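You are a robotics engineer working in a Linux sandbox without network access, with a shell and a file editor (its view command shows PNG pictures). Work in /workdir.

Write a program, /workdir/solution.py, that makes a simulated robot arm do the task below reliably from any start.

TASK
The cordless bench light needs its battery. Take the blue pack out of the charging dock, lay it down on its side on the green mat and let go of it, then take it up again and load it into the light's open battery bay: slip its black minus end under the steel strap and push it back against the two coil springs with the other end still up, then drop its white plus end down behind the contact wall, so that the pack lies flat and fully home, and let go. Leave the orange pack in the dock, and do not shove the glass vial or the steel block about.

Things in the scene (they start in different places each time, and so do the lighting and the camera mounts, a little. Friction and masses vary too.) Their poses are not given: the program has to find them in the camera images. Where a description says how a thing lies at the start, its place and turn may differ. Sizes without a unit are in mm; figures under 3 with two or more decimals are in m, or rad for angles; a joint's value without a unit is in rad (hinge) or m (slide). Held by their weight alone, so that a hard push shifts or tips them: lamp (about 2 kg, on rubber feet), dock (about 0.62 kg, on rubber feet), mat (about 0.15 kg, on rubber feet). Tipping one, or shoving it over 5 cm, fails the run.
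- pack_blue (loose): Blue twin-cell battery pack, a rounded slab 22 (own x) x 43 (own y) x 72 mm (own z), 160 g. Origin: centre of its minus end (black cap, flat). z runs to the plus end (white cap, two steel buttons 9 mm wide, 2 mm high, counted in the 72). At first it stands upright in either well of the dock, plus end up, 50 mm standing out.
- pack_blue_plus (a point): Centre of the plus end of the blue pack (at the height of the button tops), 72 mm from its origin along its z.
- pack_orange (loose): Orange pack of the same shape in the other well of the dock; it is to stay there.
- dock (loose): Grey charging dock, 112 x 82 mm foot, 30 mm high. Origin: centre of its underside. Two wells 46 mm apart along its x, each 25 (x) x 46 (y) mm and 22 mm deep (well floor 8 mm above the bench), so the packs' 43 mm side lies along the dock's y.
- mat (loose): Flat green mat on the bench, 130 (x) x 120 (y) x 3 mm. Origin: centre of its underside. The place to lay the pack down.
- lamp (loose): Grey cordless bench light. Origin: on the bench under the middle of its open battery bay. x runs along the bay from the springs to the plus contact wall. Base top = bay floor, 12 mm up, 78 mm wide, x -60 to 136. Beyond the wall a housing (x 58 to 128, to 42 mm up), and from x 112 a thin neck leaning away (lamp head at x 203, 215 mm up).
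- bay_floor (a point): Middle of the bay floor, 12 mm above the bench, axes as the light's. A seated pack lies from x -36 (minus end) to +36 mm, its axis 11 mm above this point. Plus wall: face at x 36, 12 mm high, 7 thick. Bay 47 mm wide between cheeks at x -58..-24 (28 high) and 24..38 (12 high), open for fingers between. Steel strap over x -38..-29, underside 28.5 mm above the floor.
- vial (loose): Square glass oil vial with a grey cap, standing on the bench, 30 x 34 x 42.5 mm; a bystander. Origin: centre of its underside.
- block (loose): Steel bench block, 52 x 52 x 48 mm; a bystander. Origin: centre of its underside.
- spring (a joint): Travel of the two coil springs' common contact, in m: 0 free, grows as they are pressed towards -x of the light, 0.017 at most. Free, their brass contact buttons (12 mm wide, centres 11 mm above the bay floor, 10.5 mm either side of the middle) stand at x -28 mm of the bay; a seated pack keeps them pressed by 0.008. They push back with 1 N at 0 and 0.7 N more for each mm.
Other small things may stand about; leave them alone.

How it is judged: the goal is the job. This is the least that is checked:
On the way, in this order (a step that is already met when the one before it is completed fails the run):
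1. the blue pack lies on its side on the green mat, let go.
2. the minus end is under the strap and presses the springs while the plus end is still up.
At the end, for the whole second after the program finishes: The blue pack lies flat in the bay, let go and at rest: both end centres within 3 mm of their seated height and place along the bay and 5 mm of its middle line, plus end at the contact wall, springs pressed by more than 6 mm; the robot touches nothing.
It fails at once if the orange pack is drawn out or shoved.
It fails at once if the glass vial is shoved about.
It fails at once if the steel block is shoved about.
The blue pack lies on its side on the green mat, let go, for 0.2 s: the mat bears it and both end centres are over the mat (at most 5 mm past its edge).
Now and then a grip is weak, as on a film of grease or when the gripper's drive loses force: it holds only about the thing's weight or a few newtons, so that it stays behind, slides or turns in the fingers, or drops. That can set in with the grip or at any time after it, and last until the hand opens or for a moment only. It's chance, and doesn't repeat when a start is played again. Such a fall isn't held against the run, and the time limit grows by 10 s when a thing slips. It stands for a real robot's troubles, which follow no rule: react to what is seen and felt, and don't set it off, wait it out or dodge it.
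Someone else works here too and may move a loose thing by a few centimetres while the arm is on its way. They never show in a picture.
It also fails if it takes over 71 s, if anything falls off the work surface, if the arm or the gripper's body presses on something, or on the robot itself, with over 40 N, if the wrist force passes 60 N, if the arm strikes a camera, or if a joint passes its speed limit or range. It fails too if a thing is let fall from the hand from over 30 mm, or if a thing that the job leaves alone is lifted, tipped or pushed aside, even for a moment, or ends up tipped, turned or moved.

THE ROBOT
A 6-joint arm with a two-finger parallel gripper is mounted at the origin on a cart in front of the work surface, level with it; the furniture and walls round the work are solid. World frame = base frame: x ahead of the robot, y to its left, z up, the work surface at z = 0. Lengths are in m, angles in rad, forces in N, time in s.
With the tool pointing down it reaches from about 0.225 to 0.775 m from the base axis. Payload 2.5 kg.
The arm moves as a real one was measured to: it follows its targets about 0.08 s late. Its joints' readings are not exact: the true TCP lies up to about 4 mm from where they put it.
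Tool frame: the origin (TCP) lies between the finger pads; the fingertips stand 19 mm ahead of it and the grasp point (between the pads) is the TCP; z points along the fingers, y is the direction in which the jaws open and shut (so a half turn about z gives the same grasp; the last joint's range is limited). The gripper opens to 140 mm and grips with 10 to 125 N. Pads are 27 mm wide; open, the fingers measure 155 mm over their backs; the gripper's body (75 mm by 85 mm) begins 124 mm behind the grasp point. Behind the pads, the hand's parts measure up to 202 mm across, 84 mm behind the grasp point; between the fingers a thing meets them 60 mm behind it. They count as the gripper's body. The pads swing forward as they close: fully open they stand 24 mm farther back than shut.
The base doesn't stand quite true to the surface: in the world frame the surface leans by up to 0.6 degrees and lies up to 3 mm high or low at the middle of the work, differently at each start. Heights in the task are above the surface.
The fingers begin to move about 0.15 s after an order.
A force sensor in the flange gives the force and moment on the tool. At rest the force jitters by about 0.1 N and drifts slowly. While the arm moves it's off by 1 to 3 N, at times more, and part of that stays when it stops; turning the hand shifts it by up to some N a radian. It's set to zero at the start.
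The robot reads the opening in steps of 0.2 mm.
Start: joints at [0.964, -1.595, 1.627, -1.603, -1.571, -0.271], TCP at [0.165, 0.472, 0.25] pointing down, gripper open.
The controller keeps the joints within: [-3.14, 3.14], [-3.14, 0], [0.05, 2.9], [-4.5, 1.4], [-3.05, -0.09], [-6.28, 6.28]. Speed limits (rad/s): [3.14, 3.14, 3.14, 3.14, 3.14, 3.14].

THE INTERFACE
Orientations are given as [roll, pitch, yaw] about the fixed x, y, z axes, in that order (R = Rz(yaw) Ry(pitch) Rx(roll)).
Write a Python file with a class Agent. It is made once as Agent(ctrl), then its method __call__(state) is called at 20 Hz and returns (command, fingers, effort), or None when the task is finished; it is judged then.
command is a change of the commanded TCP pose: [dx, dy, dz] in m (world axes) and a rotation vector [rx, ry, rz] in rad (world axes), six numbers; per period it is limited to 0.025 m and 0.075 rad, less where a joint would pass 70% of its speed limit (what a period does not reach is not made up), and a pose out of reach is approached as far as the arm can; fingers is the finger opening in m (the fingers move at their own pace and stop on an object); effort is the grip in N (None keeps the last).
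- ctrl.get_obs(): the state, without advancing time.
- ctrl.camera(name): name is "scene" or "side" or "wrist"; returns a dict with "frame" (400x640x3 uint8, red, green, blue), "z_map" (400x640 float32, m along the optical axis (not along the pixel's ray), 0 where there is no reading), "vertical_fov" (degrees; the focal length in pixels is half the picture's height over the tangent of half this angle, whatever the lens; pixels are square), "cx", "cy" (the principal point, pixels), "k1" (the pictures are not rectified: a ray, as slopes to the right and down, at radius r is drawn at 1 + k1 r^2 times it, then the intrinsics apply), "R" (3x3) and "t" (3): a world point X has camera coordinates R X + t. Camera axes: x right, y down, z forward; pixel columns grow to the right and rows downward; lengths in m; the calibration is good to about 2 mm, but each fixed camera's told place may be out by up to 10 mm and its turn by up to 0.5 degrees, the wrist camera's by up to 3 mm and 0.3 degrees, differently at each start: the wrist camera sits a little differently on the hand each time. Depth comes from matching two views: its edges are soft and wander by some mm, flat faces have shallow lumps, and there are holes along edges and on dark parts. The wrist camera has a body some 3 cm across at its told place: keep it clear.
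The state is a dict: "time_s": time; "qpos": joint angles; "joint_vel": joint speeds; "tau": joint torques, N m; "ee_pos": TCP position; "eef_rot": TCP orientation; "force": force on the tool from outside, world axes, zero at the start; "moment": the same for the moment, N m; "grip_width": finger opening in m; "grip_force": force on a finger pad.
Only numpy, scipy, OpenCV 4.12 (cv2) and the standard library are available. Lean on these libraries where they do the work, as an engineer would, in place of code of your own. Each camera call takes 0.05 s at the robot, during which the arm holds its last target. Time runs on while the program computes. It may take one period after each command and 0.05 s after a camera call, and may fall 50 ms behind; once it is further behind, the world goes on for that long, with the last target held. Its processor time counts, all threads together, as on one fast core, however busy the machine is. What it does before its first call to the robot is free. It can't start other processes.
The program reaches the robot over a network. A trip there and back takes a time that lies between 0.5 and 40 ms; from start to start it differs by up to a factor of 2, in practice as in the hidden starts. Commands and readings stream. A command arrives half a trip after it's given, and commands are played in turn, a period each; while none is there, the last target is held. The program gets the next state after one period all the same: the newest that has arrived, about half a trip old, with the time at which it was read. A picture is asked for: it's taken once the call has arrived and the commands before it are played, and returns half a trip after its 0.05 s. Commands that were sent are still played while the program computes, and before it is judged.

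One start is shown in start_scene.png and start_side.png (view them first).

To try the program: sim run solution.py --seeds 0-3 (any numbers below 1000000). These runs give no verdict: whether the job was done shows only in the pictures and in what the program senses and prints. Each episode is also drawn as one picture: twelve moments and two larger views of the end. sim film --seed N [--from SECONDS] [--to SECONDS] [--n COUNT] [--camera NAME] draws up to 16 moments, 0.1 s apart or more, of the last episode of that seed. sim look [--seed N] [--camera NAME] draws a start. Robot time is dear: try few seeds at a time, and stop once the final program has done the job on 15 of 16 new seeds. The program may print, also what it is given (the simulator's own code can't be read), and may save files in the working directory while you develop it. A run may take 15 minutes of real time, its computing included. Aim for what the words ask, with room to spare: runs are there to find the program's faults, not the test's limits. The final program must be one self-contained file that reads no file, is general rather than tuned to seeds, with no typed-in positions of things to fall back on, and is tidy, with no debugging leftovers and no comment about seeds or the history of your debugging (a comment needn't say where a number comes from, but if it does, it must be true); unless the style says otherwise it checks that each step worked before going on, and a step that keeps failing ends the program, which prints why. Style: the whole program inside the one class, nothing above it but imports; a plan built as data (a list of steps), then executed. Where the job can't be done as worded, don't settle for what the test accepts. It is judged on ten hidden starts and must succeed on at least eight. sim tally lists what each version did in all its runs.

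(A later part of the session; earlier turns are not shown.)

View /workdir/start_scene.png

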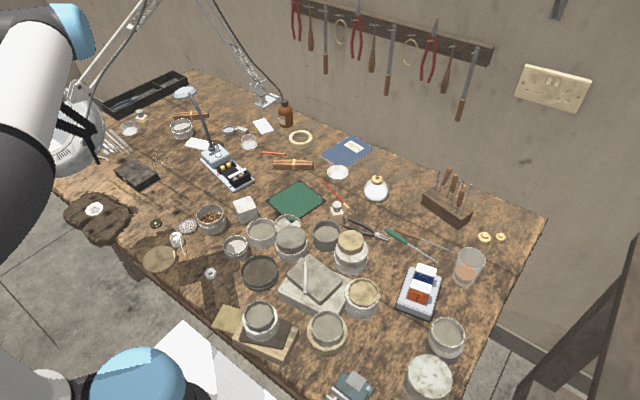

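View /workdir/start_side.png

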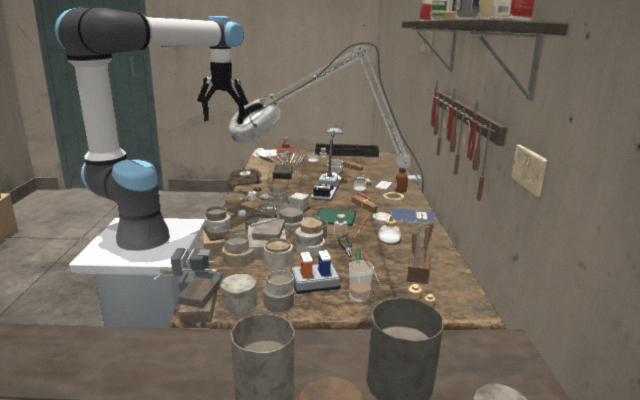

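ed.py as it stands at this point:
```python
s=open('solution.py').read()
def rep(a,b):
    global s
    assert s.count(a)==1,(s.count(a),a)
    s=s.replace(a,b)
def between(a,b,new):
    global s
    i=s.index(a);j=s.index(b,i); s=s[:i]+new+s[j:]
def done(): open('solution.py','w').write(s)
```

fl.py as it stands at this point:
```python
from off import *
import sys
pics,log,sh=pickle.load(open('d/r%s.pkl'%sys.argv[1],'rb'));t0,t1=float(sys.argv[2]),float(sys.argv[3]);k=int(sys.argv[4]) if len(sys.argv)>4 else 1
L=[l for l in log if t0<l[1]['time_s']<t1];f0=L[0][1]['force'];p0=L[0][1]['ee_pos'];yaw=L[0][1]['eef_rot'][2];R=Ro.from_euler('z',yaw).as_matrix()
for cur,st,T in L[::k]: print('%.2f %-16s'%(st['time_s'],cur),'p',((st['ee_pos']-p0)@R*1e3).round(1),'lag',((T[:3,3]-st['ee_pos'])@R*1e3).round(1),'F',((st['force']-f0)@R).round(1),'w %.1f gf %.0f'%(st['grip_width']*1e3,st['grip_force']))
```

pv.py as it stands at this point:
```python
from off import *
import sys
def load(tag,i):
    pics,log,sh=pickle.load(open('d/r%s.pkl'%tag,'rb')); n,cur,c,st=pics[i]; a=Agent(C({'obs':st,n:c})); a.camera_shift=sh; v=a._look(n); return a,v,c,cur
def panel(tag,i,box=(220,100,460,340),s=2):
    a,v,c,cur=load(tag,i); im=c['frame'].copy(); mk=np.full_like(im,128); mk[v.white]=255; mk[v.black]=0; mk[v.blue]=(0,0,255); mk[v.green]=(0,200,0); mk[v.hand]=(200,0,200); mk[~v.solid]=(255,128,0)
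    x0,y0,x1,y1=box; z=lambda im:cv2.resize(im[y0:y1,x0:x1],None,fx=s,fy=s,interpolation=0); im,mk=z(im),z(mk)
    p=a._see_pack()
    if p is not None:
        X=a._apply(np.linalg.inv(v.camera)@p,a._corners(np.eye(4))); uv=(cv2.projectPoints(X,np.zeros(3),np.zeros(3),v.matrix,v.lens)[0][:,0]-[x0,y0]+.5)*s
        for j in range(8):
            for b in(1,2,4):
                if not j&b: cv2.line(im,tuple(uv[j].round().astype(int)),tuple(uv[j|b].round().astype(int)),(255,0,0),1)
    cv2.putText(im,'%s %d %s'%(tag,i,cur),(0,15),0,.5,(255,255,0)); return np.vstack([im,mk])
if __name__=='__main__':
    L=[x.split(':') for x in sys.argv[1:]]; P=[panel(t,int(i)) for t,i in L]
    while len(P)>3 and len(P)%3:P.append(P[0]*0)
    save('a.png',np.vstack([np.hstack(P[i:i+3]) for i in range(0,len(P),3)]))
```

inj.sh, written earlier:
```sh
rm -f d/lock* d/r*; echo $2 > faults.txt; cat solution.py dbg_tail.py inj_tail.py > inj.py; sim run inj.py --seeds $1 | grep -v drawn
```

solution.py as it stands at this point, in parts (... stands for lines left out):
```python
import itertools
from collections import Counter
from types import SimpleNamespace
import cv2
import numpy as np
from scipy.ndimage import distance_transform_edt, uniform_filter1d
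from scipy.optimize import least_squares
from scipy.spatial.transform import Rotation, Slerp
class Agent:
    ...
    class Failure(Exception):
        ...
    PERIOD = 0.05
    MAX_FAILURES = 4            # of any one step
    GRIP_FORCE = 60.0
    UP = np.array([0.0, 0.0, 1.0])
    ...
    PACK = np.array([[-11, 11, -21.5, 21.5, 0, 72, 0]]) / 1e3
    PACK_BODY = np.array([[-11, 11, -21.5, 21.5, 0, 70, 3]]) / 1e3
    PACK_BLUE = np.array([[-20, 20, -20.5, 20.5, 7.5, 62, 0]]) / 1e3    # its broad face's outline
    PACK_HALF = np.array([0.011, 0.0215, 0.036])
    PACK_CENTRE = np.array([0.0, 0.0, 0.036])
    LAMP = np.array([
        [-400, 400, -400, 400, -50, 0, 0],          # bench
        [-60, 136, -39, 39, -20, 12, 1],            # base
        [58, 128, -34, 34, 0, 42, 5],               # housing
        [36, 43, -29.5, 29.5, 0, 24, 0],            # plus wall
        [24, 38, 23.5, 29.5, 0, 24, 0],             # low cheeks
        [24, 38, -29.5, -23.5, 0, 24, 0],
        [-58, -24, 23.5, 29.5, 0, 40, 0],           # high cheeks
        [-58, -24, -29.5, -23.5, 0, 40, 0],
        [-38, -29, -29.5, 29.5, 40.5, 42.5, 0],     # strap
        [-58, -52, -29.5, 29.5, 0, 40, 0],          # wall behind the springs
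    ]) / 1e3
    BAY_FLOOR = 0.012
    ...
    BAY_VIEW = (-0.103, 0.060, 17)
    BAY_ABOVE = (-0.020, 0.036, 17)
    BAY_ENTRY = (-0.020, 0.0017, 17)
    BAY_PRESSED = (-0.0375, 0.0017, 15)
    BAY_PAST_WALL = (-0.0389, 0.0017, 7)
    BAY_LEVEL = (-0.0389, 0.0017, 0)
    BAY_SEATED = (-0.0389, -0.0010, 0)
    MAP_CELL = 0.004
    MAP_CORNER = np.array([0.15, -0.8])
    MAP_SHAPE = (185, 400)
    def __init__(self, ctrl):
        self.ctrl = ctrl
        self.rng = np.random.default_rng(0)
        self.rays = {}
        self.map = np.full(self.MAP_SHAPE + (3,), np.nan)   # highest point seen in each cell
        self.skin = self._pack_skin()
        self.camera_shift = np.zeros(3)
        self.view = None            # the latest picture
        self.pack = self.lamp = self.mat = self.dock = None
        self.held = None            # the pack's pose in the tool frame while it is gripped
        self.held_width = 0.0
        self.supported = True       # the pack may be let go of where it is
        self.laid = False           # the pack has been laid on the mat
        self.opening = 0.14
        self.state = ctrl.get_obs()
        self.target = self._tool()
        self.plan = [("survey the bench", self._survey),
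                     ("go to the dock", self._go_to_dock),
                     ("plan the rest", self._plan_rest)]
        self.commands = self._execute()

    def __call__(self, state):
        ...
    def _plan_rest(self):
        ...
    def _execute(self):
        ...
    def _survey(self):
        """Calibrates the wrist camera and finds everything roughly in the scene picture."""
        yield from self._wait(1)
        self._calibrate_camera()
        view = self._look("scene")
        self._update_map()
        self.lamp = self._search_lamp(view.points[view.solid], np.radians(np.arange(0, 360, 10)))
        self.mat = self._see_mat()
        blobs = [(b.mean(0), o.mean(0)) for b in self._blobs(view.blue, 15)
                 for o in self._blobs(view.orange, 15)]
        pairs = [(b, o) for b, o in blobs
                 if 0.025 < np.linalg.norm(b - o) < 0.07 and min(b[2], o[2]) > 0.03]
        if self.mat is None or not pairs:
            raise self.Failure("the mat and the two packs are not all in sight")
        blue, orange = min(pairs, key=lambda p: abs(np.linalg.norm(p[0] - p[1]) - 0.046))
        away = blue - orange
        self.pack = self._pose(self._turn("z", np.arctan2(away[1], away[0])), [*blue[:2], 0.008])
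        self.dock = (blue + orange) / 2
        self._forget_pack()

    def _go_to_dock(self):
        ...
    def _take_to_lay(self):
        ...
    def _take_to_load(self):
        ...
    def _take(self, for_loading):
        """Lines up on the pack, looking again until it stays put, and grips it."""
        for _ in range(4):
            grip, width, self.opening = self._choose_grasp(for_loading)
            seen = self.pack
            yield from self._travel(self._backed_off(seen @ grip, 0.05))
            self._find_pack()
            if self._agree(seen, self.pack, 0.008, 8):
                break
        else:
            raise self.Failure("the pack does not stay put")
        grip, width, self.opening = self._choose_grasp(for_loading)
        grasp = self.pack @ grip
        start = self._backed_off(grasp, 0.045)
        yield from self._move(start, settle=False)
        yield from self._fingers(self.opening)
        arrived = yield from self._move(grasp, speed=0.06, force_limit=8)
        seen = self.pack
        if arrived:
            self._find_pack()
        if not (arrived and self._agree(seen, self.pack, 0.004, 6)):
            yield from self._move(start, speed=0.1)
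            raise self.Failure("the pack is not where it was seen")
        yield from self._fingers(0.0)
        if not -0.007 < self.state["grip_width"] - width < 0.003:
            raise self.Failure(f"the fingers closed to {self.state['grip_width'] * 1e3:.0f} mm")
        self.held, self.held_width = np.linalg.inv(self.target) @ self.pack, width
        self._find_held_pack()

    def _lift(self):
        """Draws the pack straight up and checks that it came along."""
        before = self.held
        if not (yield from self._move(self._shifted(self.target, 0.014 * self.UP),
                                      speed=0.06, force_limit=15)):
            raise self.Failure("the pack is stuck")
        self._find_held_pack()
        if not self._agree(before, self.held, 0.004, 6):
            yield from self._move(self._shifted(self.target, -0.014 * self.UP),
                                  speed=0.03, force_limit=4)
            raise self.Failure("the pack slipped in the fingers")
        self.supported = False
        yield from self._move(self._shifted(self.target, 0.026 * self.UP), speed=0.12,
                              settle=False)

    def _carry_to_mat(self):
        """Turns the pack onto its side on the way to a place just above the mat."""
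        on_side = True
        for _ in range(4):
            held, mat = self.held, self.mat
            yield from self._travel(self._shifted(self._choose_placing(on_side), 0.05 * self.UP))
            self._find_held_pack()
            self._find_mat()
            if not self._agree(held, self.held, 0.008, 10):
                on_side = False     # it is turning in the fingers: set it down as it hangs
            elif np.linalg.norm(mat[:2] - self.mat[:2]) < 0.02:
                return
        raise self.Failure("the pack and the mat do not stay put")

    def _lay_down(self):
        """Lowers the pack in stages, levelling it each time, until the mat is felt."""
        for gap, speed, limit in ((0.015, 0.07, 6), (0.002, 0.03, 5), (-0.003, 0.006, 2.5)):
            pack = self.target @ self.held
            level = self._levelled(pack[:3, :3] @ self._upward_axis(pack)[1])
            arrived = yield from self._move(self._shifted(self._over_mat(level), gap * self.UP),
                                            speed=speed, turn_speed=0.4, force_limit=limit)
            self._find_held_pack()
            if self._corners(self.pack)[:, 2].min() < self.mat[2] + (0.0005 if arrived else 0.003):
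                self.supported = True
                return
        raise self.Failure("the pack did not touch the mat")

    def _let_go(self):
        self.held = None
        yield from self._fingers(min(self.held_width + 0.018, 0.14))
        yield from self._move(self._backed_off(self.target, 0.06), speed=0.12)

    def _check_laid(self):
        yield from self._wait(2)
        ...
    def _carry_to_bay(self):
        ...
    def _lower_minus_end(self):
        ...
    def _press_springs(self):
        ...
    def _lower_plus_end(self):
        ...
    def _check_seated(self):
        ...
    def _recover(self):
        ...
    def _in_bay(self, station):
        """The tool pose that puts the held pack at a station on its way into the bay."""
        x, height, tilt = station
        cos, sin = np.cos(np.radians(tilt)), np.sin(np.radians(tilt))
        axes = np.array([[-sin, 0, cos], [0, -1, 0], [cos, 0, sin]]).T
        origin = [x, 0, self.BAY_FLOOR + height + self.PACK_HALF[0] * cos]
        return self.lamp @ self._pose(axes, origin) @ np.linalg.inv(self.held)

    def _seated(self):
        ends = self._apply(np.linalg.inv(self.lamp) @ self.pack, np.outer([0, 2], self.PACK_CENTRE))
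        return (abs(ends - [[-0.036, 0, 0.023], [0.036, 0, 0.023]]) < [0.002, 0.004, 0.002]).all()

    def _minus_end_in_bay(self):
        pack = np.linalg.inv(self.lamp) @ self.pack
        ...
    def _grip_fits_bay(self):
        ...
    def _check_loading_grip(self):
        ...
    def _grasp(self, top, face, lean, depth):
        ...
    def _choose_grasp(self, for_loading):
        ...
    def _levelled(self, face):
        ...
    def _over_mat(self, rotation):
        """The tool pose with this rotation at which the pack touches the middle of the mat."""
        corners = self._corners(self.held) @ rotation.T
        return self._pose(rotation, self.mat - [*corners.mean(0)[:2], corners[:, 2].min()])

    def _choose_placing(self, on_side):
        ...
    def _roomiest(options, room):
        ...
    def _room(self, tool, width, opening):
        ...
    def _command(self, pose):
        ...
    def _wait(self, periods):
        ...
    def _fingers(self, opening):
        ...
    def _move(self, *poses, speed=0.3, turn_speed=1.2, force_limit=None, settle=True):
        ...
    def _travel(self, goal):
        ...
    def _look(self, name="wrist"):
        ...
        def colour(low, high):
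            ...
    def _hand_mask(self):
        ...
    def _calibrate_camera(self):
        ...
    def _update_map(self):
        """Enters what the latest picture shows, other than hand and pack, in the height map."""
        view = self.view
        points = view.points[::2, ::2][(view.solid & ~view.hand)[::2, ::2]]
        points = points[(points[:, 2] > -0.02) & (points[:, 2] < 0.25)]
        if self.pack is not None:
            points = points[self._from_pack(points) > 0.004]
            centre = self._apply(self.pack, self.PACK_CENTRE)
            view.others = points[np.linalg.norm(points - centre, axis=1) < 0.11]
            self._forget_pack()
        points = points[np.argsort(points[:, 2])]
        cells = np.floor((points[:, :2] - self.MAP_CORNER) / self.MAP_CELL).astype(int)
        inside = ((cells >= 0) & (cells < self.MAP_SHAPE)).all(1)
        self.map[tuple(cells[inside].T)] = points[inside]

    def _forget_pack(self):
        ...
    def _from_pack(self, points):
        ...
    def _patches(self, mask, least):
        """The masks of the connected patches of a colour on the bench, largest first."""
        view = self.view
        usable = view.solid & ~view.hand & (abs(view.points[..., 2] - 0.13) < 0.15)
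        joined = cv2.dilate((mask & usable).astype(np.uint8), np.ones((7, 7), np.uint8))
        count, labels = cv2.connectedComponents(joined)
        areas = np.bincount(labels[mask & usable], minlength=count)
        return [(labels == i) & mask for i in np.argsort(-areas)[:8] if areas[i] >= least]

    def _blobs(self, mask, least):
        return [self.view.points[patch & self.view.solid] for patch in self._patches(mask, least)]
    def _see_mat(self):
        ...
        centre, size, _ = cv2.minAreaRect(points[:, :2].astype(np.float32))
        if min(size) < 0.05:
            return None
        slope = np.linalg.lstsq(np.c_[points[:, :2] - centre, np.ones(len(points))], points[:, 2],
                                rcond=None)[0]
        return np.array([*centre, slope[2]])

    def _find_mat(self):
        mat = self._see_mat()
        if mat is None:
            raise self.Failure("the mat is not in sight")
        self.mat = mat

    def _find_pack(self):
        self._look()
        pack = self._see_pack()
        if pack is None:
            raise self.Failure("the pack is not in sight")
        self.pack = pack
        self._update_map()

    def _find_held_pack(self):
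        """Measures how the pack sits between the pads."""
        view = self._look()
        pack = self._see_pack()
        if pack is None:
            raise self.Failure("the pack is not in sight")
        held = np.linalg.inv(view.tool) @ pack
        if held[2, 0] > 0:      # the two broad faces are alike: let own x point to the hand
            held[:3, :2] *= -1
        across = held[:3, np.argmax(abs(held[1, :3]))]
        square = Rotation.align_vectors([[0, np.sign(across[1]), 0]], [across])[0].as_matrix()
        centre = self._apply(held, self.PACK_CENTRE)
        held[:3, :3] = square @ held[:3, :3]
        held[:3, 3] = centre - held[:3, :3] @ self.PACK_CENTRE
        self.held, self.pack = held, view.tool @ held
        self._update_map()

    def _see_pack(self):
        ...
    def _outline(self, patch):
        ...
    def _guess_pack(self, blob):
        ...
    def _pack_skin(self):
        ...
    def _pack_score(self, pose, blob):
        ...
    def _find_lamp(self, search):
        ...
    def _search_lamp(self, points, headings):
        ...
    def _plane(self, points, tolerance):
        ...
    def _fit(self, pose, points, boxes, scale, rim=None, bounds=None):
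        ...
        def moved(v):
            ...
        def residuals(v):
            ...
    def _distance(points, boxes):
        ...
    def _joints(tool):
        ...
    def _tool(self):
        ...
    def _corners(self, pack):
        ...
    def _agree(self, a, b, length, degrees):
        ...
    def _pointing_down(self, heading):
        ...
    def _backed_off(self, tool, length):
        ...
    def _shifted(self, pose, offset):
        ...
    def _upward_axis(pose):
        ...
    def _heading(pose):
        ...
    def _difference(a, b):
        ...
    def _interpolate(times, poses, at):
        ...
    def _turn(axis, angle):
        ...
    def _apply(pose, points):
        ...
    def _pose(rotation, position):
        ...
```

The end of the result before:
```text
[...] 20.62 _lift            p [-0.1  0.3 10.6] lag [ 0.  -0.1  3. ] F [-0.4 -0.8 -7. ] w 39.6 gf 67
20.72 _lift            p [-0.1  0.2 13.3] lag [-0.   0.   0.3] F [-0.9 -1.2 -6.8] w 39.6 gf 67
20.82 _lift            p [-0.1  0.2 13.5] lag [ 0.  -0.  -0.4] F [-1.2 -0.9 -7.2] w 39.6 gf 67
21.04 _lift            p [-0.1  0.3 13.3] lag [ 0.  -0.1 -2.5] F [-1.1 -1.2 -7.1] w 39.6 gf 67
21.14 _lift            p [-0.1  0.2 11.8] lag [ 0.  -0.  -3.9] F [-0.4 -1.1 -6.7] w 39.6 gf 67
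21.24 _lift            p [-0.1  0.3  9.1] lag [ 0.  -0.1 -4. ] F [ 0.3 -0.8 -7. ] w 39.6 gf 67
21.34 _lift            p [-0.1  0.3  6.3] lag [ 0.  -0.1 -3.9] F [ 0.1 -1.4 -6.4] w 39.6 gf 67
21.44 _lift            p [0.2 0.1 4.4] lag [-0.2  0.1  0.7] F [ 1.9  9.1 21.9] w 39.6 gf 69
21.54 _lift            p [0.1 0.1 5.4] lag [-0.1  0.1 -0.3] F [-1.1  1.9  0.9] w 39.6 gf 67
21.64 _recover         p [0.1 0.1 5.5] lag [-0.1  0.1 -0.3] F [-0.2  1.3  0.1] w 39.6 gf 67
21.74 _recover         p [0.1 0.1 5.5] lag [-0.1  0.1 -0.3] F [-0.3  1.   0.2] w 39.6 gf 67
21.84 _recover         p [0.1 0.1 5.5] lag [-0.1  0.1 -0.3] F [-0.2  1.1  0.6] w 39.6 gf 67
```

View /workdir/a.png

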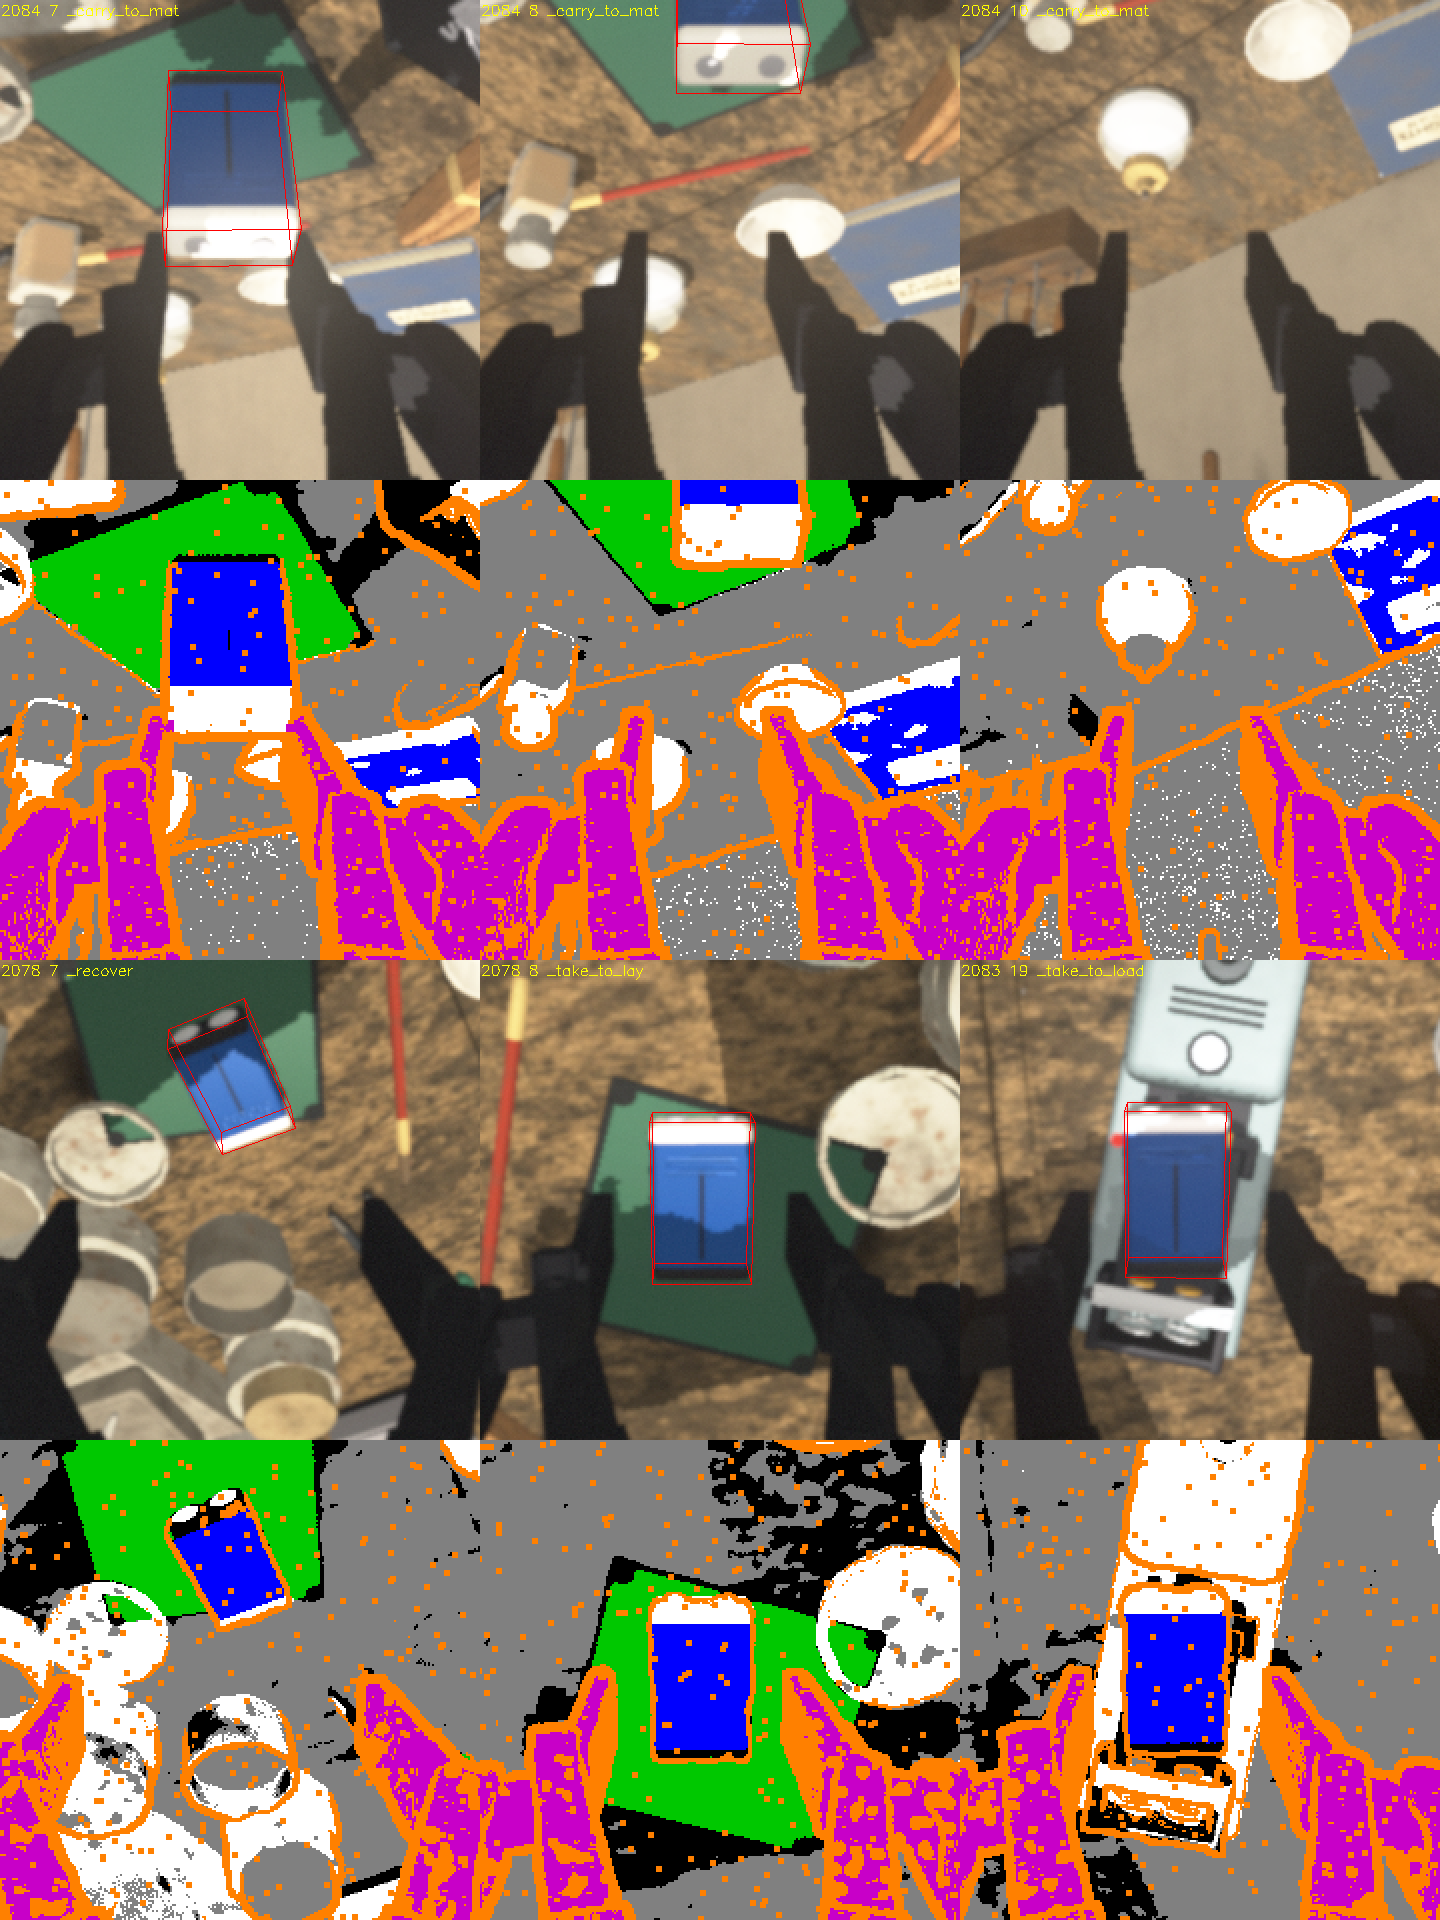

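```bash
cd /workdir; python3 - <<'E'
from ed import *
rep("""        self.pack = self.lamp = self.mat = self.dock = None
""","""        self.pack = self.lamp = None                # poses
        self.dock = self.mat = self.spot = None     # points; the spot is where to lay the pack
""")
rep("        self.mat = self._see_mat()\n","        self.mat = self.spot = self._see_mat()\n")
rep('''        self.held, self.held_width = np.linalg.inv''','''        if not self._grip_firm():
            raise self.Failure("the grip is weak")
        self.held, self.held_width = np.linalg.inv''')
between("        before = self.held\n        if not (yield","        self.supported = False\n        yield from self._move(self._shifted(self.target, 0.026",'''        held, ground = self.held, self._bottom()
        if not (yield from self._move(self._shifted(self.target, 0.014 * self.UP),
                                      speed=0.06, force_limit=15)):
            raise self.Failure("the pack is stuck")
        self._find_held_pack()
        if not (self._agree(held, self.held, 0.004, 6) and self._grip_firm()):
            yield from self._move(self._shifted(self.target, min(ground - self._bottom(), 0) * self.UP),
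                                  speed=0.015, force_limit=4)
            raise self.Failure("the pack slipped in the fingers")
''')
between("        on_side = True\n","    def _let_go(",'''        on_side = True
        placing = self._choose_placing(on_side)
        for _ in range(4):
            held, aim = self.held, placing
            yield from self._travel(self._shifted(placing, 0.05 * self.UP))
            self._find_held_pack()
            self._find_mat()
            if self._rests_on_mat(0.003):
                return
            if not self._agree(held, self.held, 0.008, 10):
                on_side = False     # it is turning in the fingers: set it down as it hangs
            placing = self._choose_placing(on_side)
            if self._agree(aim, placing, 0.025, 10):
                return
        raise self.Failure("the pack and the mat do not stay put")

    def _lay_down(self):
        """Lowers the pack in stages, levelling it each time, until the mat is felt."""
        stages = [(0.015, 0.07, 6), (0.002, 0.03, 5), (-0.003, 0.006, 2.5)]
        felt = False
        while not self._rests_on_mat(0.003 if felt else 0.0005):
            if not stages:
                raise self.Failure("the pack did not come to rest on the mat")
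            gap, speed, limit = stages.pop(0)
            pack = self.target @ self.held
            level = self._levelled(pack[:3, :3] @ self._upward_axis(pack)[1])
            felt = not (yield from self._move(self._shifted(self._over_mat(level), gap * self.UP),
                                              speed=speed, turn_speed=0.4, force_limit=limit))
            self._find_held_pack()
        self.supported = True

''')
rep("    def _seated(self):",'''    def _bottom(self):
        return self._corners(self.pack)[:, 2].min()

    def _rests_on_mat(self, gap):
        return self._bottom() < self.mat[2] + gap and abs(self.pack[2, :3]).max() > 0.96

    def _grip_firm(self):
        return self.state["grip_force"] > self.GRIP_FORCE / 3

    def _seated(self):''')
rep("touches the middle of the mat","touches its spot on the mat")
rep("self._pose(rotation, self.mat - [*corners","self._pose(rotation, self.spot - [*corners")
rep('''        self.mat = mat

''','''        view = self.view
        points = view.points[view.solid & ~view.hand & (view.points[..., 2] > mat[2] + 0.005)]
        points = points[np.linalg.norm(points - mat, axis=1) < 0.07]
        points = points[self._from_pack(points) > 0.006]
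        shifts = [np.array([x, y, 0]) for x in (0, -0.011, 0.011) for y in (0, -0.011, 0.011)]
        self.mat = mat
        self.spot = mat + max(shifts, key=lambda shift: np.linalg.norm(
            (points - mat - shift)[:, :2], axis=1).min(initial=0.05) - 0.1 * np.linalg.norm(shift))

''')
rep('''    def _find_mat(self):
''','''    def _find_mat(self):
        """Finds the mat, and the spot near its middle that is farthest from other things."""
''')
rep('''        if pack is None:
            raise self.Failure("the pack is not in sight")
        held = np.linalg.inv(view.tool) @ pack
''','''        if pack is None and self._grip_firm():
            raise self.Failure("the pack is not in sight")
        held = None if pack is None else np.linalg.inv(view.tool) @ pack
        pad = np.array(list(itertools.product([-0.012, 0, 0.012], [0], [-0.02, 0, 0.017])))
        if held is None or self._distance(self._apply(np.linalg.inv(held), pad), self.PACK).min() > 0.003:
            self.held = None
            raise self.Failure("the pack has left the fingers")
''')
done()
E
sh inj.sh 14,16,17,18 "_lift,0.9,0.04295 _carry_to_mat,0.35,drop _lower_minus_end,0.3,0.0429 _carry_to_mat,1.05,drop"
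```

```text
seed 14: ran (33.63 s, 0.68 s of it while the program computed)
  peaks (forces smoothed over 0.04 s; joint_speed as a share of its limit): {'wrist_N': 52.53, 'joint_speed': 0.49}
  printed:
    tag 2216
    fault ['_lift', '0.9', '0.04295']
    11.9 s: 'carry it to the mat' failed: the pack has left the fingers
    19.0 s: 'take the pack' failed: the pack is not where it was seen
    23.2 s: 'take the pack' failed: the pack is not where it was seen
    28.2 s: 'take the pack' failed: the pack is not where it was seen
    32.3 s: 'take the pack' failed: the pack is not where it was seen
    Giving up: 'take the pack' failed 4 times.
seed 16: ran (27.2 s, 0.87 s of it while the program computed)
  peaks (forces smoothed over 0.04 s; joint_speed as a share of its limit): {'wrist_N': 42.41, 'joint_speed': 0.55}
  printed:
    tag 2219
    fault ['_carry_to_mat', '0.35', 'drop']
    5.0 s: 'take the pack' failed: the hand ran into something
    10.8 s: 'lift the pack' failed: the pack is stuck
    19.4 s: 'carry it to the mat' failed: the pack has left the fingers
    22.6 s: 'take the pack' failed: there is no room for the hand round the pack
    24.6 s: 'take the pack' failed: there is no room for the hand round the pack
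    25.7 s: 'take the pack' failed: there is no room for the hand round the pack
    Giving up: 'take the pack' failed 4 times.
seed 17: ran (48.13 s, 2.38 s of it while the program computed)
  peaks (forces smoothed over 0.04 s; joint_speed as a share of its limit): {'wrist_N': 9.56, 'joint_speed': 0.46}
  printed:
    tag 2220
    fault ['_lower_minus_end', '0.3', '0.0429']
    19.7 s: 'lift the pack again' failed: the pack slipped in the fingers
    32.0 s: 'press the springs' failed: the pack slipped or caught; the springs pushed with 2.5 N
    46.7 s: the pack is seated in the light.
seed 18: ran (43.38 s, 2.54 s of it while the program computed)
  peaks (forces smoothed over 0.04 s; joint_speed as a share of its limit): {'wrist_N': 8.18, 'joint_speed': 0.45}; upsets: ['mat was moved 35 mm at 16.9 s']
  printed:
    tag 2221
    fault ['_carry_to_mat', '1.05', 'drop']
    10.0 s: 'carry it to the mat' failed: the pack has left the fingers
    26.7 s: 'lift the pack again' failed: the pack slipped in the fingers
    41.9 s: the pack is seated in the light.
4 run
```

```bash
cd /workdir; cut -c1-150 d/r2219.txt | head -70; sed -n '/_lift/,$p' d/r2216.txt | cut -c1-150 | head -40; grep -A5 -m2 ' _lift' d/r2220.txt d/r2221.txt | cut -c1-150; python3 fl.py 2219 4.3 5.3; sim film --seed 16 --from 3.5 --to 24 --n 16 --camera side;  sim film --seed 14 --from 9 --to 20 --n 12 --camera wrist
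```

```text
0.00 _survey
0.19    mat [0.58314109 0.24282369 0.00124768]
0.19 _go_to_dock
4.26    pic 2 pack [ 550.2 -236.6   13. ] [-0.   0.4 -0.9] sc 0.85
4.26 _take_to_lay
4.26       room 1.29 [ 566.4 -236.8   65.9] [-180.   -42.4  179.1]
4.96 _recover
6.76    guarded {'speed': 0.12, 'force_limit': 20} True dF [ -4.5   3.4 -13.7] left [28.9 -7.6 11.2]
7.18    pic 3 pack [ 550.6 -237.1   13.6] [-1.6  0.1 -1.5] sc 0.71
7.18 _take_to_lay
7.18       room 0.52 [ 566.6 -236.    66.5] [-177.8  -42.1  177. ]
7.18       room 1.35 [ 566.6 -235.8   73.5] [-177.8  -42.1  177. ]
8.56    pic 4 pack [ 550.4 -236.4   13.2] [-0.4  0.2 -0.8] sc 0.86
8.56       room 1.05 [ 566.4 -236.2   66.1] [-179.4  -42.2  178.8]
9.81    guarded {'speed': 0.06, 'force_limit': 8} True dF [ 0.1 -0.1  1. ] left [28.5 -7.4 10.5]
9.89    pic 5 pack [ 550.8 -235.2   12.9] [-0.5 -0.4 -1.2] sc 0.92
10.43    pic 6 pack [ 549.5 -231.8   12.9] [-1.2 -0.2 -0.1] sc 0.93
10.43       held [-11.4   0.8  44. ] [-180.   -41.2 -180. ] w 41.9 gf 69.1
10.43 _lift
10.78    guarded {'speed': 0.06, 'force_limit': 15} False dF [11.1  3.3 18.8] left [42.  -9.8 23.7]
10.78 _recover
11.68    guarded {'speed': 0.12, 'force_limit': 20} False dF [7.9 5.9 5.7] left [64.9 -6.5 48. ]
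12.11    pic 7 pack False
13.74    pic 8 pack [ 532.1 -216.1   10.9] [   0.    -0.7 -173.8] sc 0.73
13.74 _take_to_lay
13.74       room 0.74 [ 548.5 -214.3   63.7] [-179.9  -42.7 -173.8]
13.74       room 1.12 [ 548.5 -214.3   70.7] [-179.9  -42.7 -173.8]
15.23    pic 9 pack [ 533.5 -216.6   13.3] [-1.  -0.3  4.6] sc 0.70
15.23       room 0.92 [ 548.9 -214.4   66.4] [-178.7  -41.7 -176.3]
15.23       room 1.33 [ 548.9 -214.3   73.4] [-178.7  -41.7 -176.3]
16.56    guarded {'speed': 0.06, 'force_limit': 8} True dF [0.2 0.3 0.2] left [ 0.  0. -0.]
16.63    pic 10 pack [ 533.2 -216.3   13.1] [-0.9 -0.1  4.6] sc 0.84
17.16    pic 11 pack [ 532.7 -216.8   13.1] [-0.7  0.2  4.2] sc 0.88
17.16       held [16.2  0.2 60.8] [180.  -41.5 180. ] w 40.0 gf 59.7
17.16 _lift
17.71    guarded {'speed': 0.06, 'force_limit': 15} True dF [-0.7 -0.4 -5.9] left [-0.  -0.   0.1]
17.78    pic 12 pack [ 532.8 -216.8   26.6] [-0.6  0.   4.3] sc 0.98
17.78       held [16.3  0.4 60.7] [-180.   -41.7 -180. ] w 40.0 gf 59.3
18.39 _carry_to_mat
18.39       room 1.31 [592.  265.9  28.5] [180.   48.3  70. ]
19.39 _recover
20.47    pic 13 pack [ 558.  -154.1   25. ] [  90.6   -2.7 -149.3] sc 0.50
20.47 _take_to_lay
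20.47       room 0.59 [ 553.6 -114.7   35.4] [-179.2  -44.7 -149.8]
20.47       room 0.92 [ 553.8 -114.6   35.4] [-179.1  -49.7 -149.9]
20.47       room 0.65 [ 553.6 -114.7   35.4] [-179.2  -44.7 -149.8]
20.47       room 0.96 [ 553.8 -114.6   35.4] [-179.1  -49.7 -149.9]
22.57    pic 14 pack [ 556.6 -155.8   26.7] [-90.5   1.1  29.2] sc 0.81
22.57 _recover
24.22    guarded {'speed': 0.12, 'force_limit': 20} True dF [ 0.1 -0.3  0.8] left [-0.   0.   0.1]
24.65    pic 15 pack [ 557.1 -156.2   26.8] [-90.6   0.9  29. ] sc 0.79
24.65 _take_to_lay
24.65 _recover
25.73    pic 16 pack [ 557.  -156.4   27. ] [-90.8   0.7  29. ] sc 0.73
25.73 _take_to_lay
6.74 _lift
7.29    guarded {'speed': 0.06, 'force_limit': 15} True dF [ 0.7 -0.5 -4.7] left [ 0.1 -0.   0.1]
7.38    pic 6 pack [ 495.9 -222.7   20.4] [-1.00e-01  1.00e-01  1.62e+02] sc 0.74
7.38       held [16.2 -0.8 52.8] [-180.   -41.8 -180. ] w 40.0 gf 60.2
7.92 _carry_to_mat
7.92       room 0.77 [573.9 227.1  33.2] [-180.    48.2  120. ]
7.92       room 0.73 [585.  229.6  33.2] [-180.    48.2   80. ]
7.92       room 1.57 [569.6 223.1  33.2] [180.   48.2 140. ]
11.86    pic 7 pack [560.9 274.7  12.3] [ 92.6 -84.3  84.4] sc 0.71
11.86 _recover
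13.41    guarded {'speed': 0.12, 'force_limit': 20} True dF [-0.6  0.5  0.3] left [-0.  -0.1 -0.1]
13.84    pic 8 pack [560.9 274.3  12.8] [ 97.5 -83.9  79.2] sc 0.73
13.84 _take_to_lay
13.84       room 1.27 [601.1 273.2  23.9] [173.9   0.8  -3.4]
17.02    pic 9 pack [561.8 273.6  11.6] [ 92.9 -84.4  84.2] sc 1.00
17.02       room 0.82 [601.9 272.7  23.1] [174.4   0.3  -2.8]
17.02       room 0.82 [598.9 272.9  23.1] [174.4   0.3  -2.8]
17.02       room 0.82 [604.9 272.6  23.1] [174.4   0.3  -2.8]
17.02       room 1.31 [601.9 272.7  23.1] [174.4   0.3  -2.8]
18.27    guarded {'speed': 0.06, 'force_limit': 8} False dF [-0.8 -2.5  0.8] left [-0.6  0.1 -2.2]
19.02 _recover
20.52    guarded {'speed': 0.12, 'force_limit': 20} True dF [-0.5 -0.1 -0.4] left [-0.1 -0.  -0. ]
20.96    pic 10 pack [561.9 272.9  11.7] [ 94.4 -84.6  83.1] sc 0.99
20.96 _take_to_lay
20.96       room 1.33 [602.  272.2  23. ] [174.6   0.4  -2.6]
21.94    pic 11 pack [561.9 273.3  11.8] [ 95.5 -84.5  82.1] sc 1.00
21.94       room 1.14 [602.  272.6  23.1] [174.5   0.5  -2.5]
22.74    guarded {'speed': 0.06, 'force_limit': 8} False dF [-3.6 -0.4  8.8] left [ -0.8  -3.6 -35.1]
23.19 _recover
24.64    guarded {'speed': 0.12, 'force_limit': 20} True dF [ 0.4 -0.4 -0.4] left [-0.1 -0.  -0.1]
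25.07    pic 12 pack [561.9 273.7  11.6] [ 94.9 -84.6  81.9] sc 1.00
25.07 _take_to_lay
25.07       room 0.56 [602.  272.6  23. ] [174.6   0.5  -3.2]
25.07       room 0.50 [599.  272.8  23. ] [174.6   0.5  -3.2]
25.07       room 1.13 [605.  272.4  22.9] [174.6   0.5  -3.2]
26.06    pic 13 pack [561.9 273.8  11.7] [ 93.4 -84.2  83.1] sc 0.99
26.06       room 0.96 [602.  272.5  23.1] [174.3   0.3  -3.5]
26.06       room 0.96 [599.  272.7  23.1] [174.3   0.3  -3.5]
26.06       room 0.96 [605.  272.3  23.1] [174.3   0.3  -3.5]
26.06       room 1.40 [602.  272.5  23.1] [174.3   0.3  -3.5]
d/r2220.txt:6.67 _lift
d/r2220.txt-7.22    guarded {'speed': 0.06, 'force_limit': 15} True dF [ 0.2 -0.8 -5.1] left [ 0.1 -0.1  0.2]
d/r2220.txt-7.30    pic 6 pack [ 502.1 -204.3   18.3] [ -0.9  -0.5 150.8] sc 1.00
d/r2220.txt-7.30       held [16.3 -0.1 52.9] [180.  -42.2 180. ] w 40.0 gf 60.2
d/r2220.txt-7.85 _carry_to_mat
d/r2220.txt-7.85       room 0.45 [594.4 207.2  35.1] [180.   47.8  90. ]
--
d/r2220.txt:18.67 _lift
d/r2220.txt-19.22    guarded {'speed': 0.06, 'force_limit': 15} True dF [ 1.1 -0.3 -7. ] left [ 0. -0.  0.]
d/r2220.txt-19.30    pic 15 pack [579.2 147.9  14.7] [  19.7  -89.8 -131.2] sc 0.97
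d/r2220.txt-19.30       held [25.7 -0.2 39.8] [ 180.  -90. -180.] w 41.9 gf 15.7
d/r2220.txt-19.72    guarded {'speed': 0.015, 'force_limit': 4} True dF [-0.   0.4  0.2] left [ 0. -0.  0.]
d/r2220.txt-19.72 _recover
--
d/r2221.txt:6.97 _lift
d/r2221.txt-7.59    guarded {'speed': 0.06, 'force_limit': 15} True dF [ 0.3 -0.8 -5.3] left [ 0.1 -0.1  0.1]
d/r2221.txt-7.67    pic 6 pack [ 484.6 -232.4   20.6] [-1.000e-01 -1.000e-01  1.505e+02] sc 0.93
d/r2221.txt-7.67       held [16.2  0.6 52.9] [180.  -41.8 180. ] w 40.0 gf 60.0
d/r2221.txt-8.28 _carry_to_mat
d/r2221.txt-8.28       room 0.89 [584.1 184.4  31.5] [180.   48.2  80. ]
--
d/r2221.txt:14.41 _lift
d/r2221.txt-15.02    guarded {'speed': 0.06, 'force_limit': 15} True dF [ 0.7 -0.  -7.2] left [ 0.  -0.   0.1]
d/r2221.txt-15.10    pic 11 pack [ 565.6 -221.    24.8] [ 78.6 -89.7 157.3] sc 0.98
d/r2221.txt-15.10       held [12.1  0.3 36.2] [ -0.  -89.9   0. ] w 40.0 gf 60.9
d/r2221.txt-15.71 _carry_to_mat
d/r2221.txt-15.71       room 4.45 [580.9 168.1  27.4] [ 1.8e+02 -1.0e-01  8.0e+01]
4.31 _take_to_lay     p [0. 0. 0.] lag [ 0.9  0.2 -2.5] F [0. 0. 0.] w 69.9 gf 0
4.36 _take_to_lay     p [ 0.1  0.1 -0.1] lag [ 1.7  0.3 -4.9] F [ 0.3 -0.1  0.6] w 69.9 gf 0
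4.41 _take_to_lay     p [ 0.5  0.2 -0.9] lag [ 2.6  0.4 -7.5] F [0.7 0.6 0.8] w 69.9 gf 0
4.46 _take_to_lay     p [ 1.2  0.3 -2.6] lag [ 3.2  0.5 -9.1] F [1.  0.4 1.1] w 66.0 gf 0
4.51 _take_to_lay     p [ 2.1  0.5 -5.1] lag [  3.5   0.6 -10. ] F [-0.   0.8  1.3] w 63.0 gf 0
4.56 _take_to_lay     p [ 3.3  0.7 -8.4] lag [  3.6   0.6 -10.2] F [-0.3  0.5  0.9] w 63.0 gf 0
4.61 _take_to_lay     p [  4.5   0.9 -11.8] lag [ 3.3  0.6 -9.2] F [ 0.9  1.7 -0.4] w 63.0 gf 0
4.66 _take_to_lay     p [  5.7   1.1 -15.3] lag [ 2.7  0.5 -7.4] F [1.4 0.8 0.5] w 63.0 gf 0
4.71 _take_to_lay     p [  6.8   1.3 -18.6] lag [ 1.9  0.4 -5. ] F [-4.2 -0.2  8.5] w 63.0 gf 5
4.76 _take_to_lay     p [  7.2   1.7 -20. ] lag [0. 0. 0.] F [-15.3  -5.6  36.6] w 63.0 gf 17
4.81 _take_to_lay     p [  7.3   1.7 -20.1] lag [-0.1  0.   0.1] F [-18.7  -5.1  42. ] w 63.0 gf 19
4.86 _take_to_lay     p [  7.    1.6 -19.6] lag [ 0.2  0.1 -0.4] F [-11.   -3.4  28. ] w 63.0 gf 13
4.91 _take_to_lay     p [  6.8   1.4 -18.8] lag [ 0.4  0.2 -1.2] F [-3.2 -1.2 10.3] w 63.0 gf 5
4.96 _recover         p [  6.9   1.5 -18.7] lag [ 0.4  0.2 -1.2] F [-4.3 -1.7 10.8] w 63.0 gf 5
5.01 _recover         p [  6.9   1.5 -18.8] lag [ 0.4  0.1 -1.2] F [-4.7 -2.  11.9] w 63.0 gf 6
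5.06 _recover         p [  6.9   1.5 -18.8] lag [ 0.4  0.1 -1.2] F [-4.5 -1.6 11.9] w 63.0 gf 6
5.11 _recover         p [  6.9   1.5 -18.8] lag [ 0.4  0.1 -1.2] F [-4.5 -1.8 12.5] w 63.0 gf 6
5.16 _recover         p [  6.9   1.5 -18.8] lag [ 0.4  0.1 -1.2] F [-4.9 -1.8 12.7] w 63.0 gf 6
5.21 _recover         p [  6.9   1.6 -18.8] lag [ 0.4  0.1 -1.2] F [-4.7 -1.7 12.8] w 63.0 gf 6
5.26 _recover         p [  6.9   1.6 -18.8] lag [ 0.4  0.1 -1.2] F [-4.5 -1.9 12.8] w 63.0 gf 6
picture: /workdir/pics/part_1_16.png
picture: /workdir/pics/part_2_14.png
```

View /workdir/pics/part_1_16.png

View /workdir/pics/part_2_14.png

```bash
cd /workdir; python3 -c "
from pv import *
import pv
pics,log,sh=pickle.load(open('d/r2219.pkl','rb'))
for cur,st,T in log[75:125:4]: print(st['time_s'],st['qpos'].round(2),st['ee_pos'].round(3))
save('a.png',np.vstack([np.hstack([pics[2][2]['frame'],pics[3][2]['frame']]),np.hstack([pics[14][2]['frame'],pickle.load(open('d/r2216.pkl','rb'))[0][9][2]['frame']])]))
"
```

View /workdir/a.png

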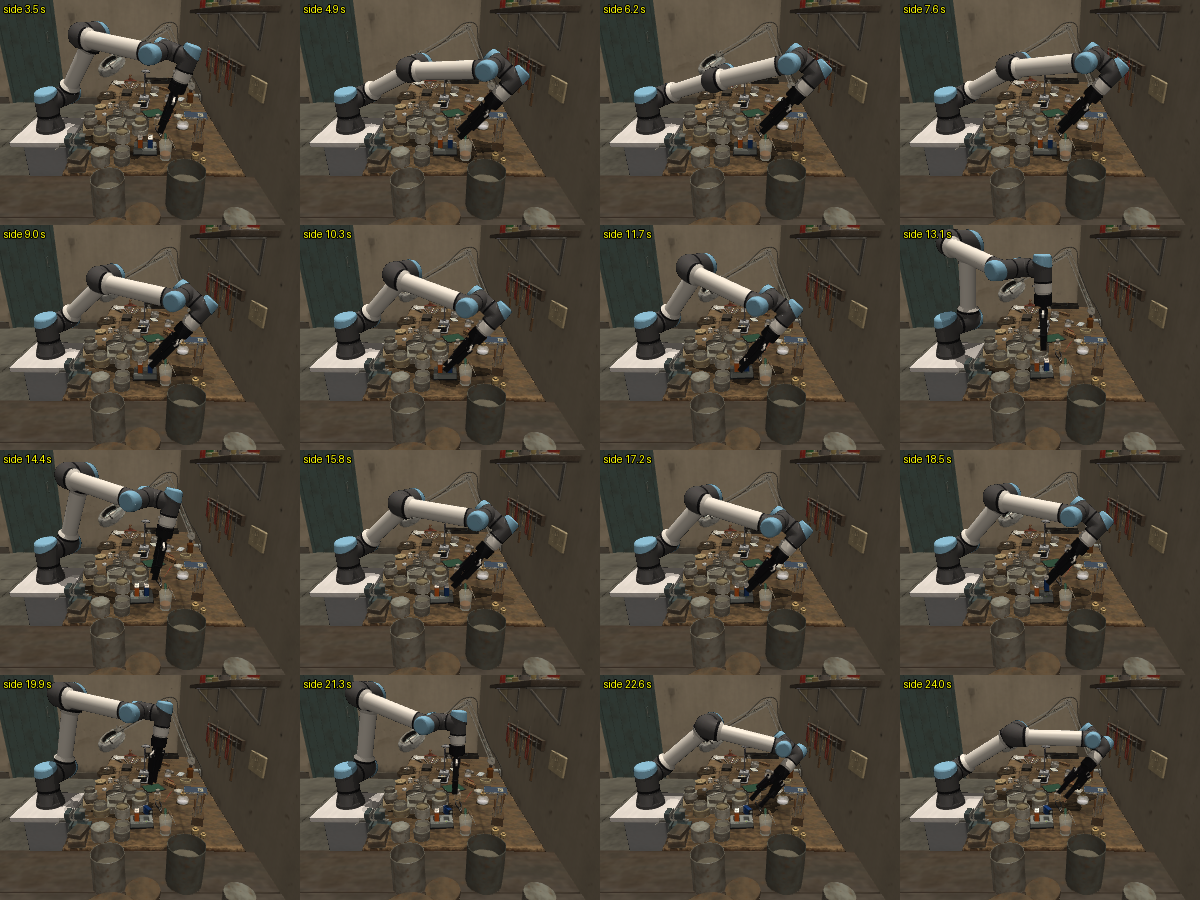

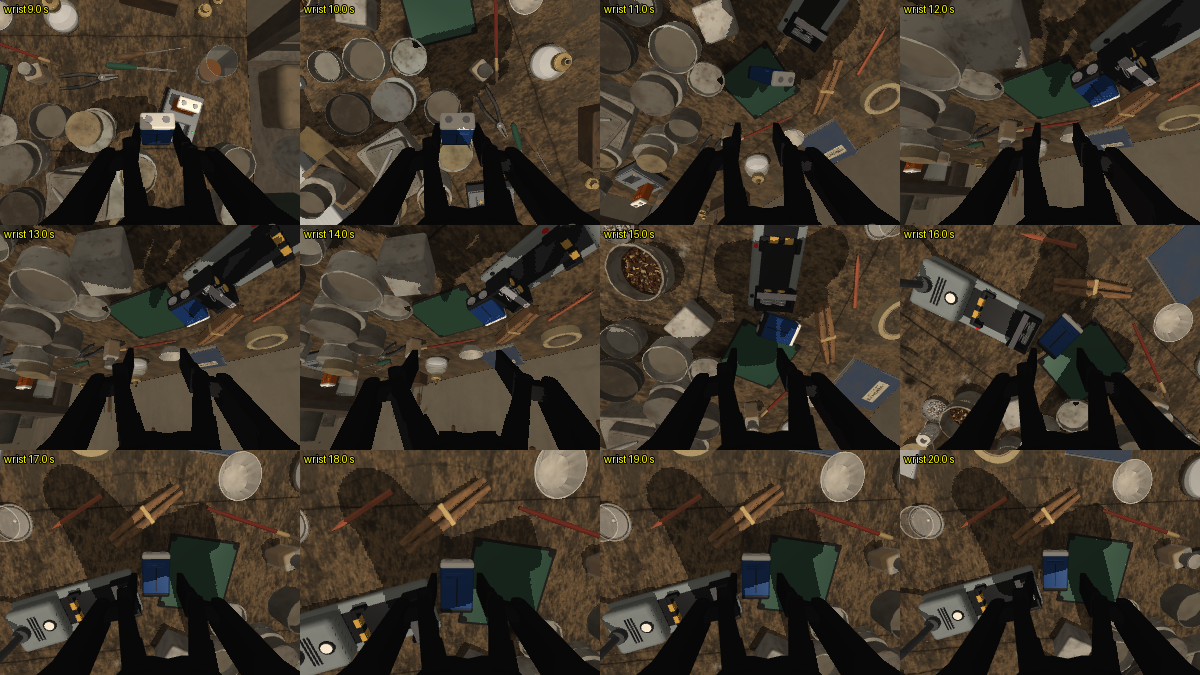

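```text
4.1333 [-0.46 -0.61  0.52 -0.9  -1.8  -3.48] [ 0.609 -0.236  0.126]
4.4083 [-0.46 -0.61  0.51 -0.89 -1.8  -3.48] [ 0.608 -0.236  0.126]
4.6083 [-0.45 -0.55  0.44 -0.83 -1.83 -3.47] [ 0.604 -0.237  0.115]
4.8083 [-0.44 -0.49  0.37 -0.77 -1.85 -3.47] [ 0.601 -0.237  0.106]
5.0083 [-0.44 -0.5   0.38 -0.78 -1.85 -3.47] [ 0.602 -0.237  0.108]
5.2083 [-0.44 -0.5   0.38 -0.78 -1.85 -3.47] [ 0.602 -0.237  0.108]
5.4083 [-0.44 -0.5   0.38 -0.78 -1.85 -3.47] [ 0.602 -0.238  0.108]
5.6083 [-0.44 -0.48  0.34 -0.75 -1.85 -3.47] [ 0.604 -0.237  0.109]
5.8083 [-0.44 -0.4   0.15 -0.65 -1.85 -3.46] [ 0.611 -0.238  0.117]
6.0083 [-0.44 -0.36  0.05 -0.59 -1.84 -3.46] [ 0.612 -0.236  0.123]
6.2083 [-0.44 -0.37  0.05 -0.59 -1.84 -3.46] [ 0.612 -0.234  0.13 ]
6.4083 [-0.43 -0.38  0.05 -0.58 -1.84 -3.46] [ 0.612 -0.232  0.137]
6.6083 [-0.43 -0.38  0.05 -0.58 -1.84 -3.46] [ 0.612 -0.231  0.14 ]
```

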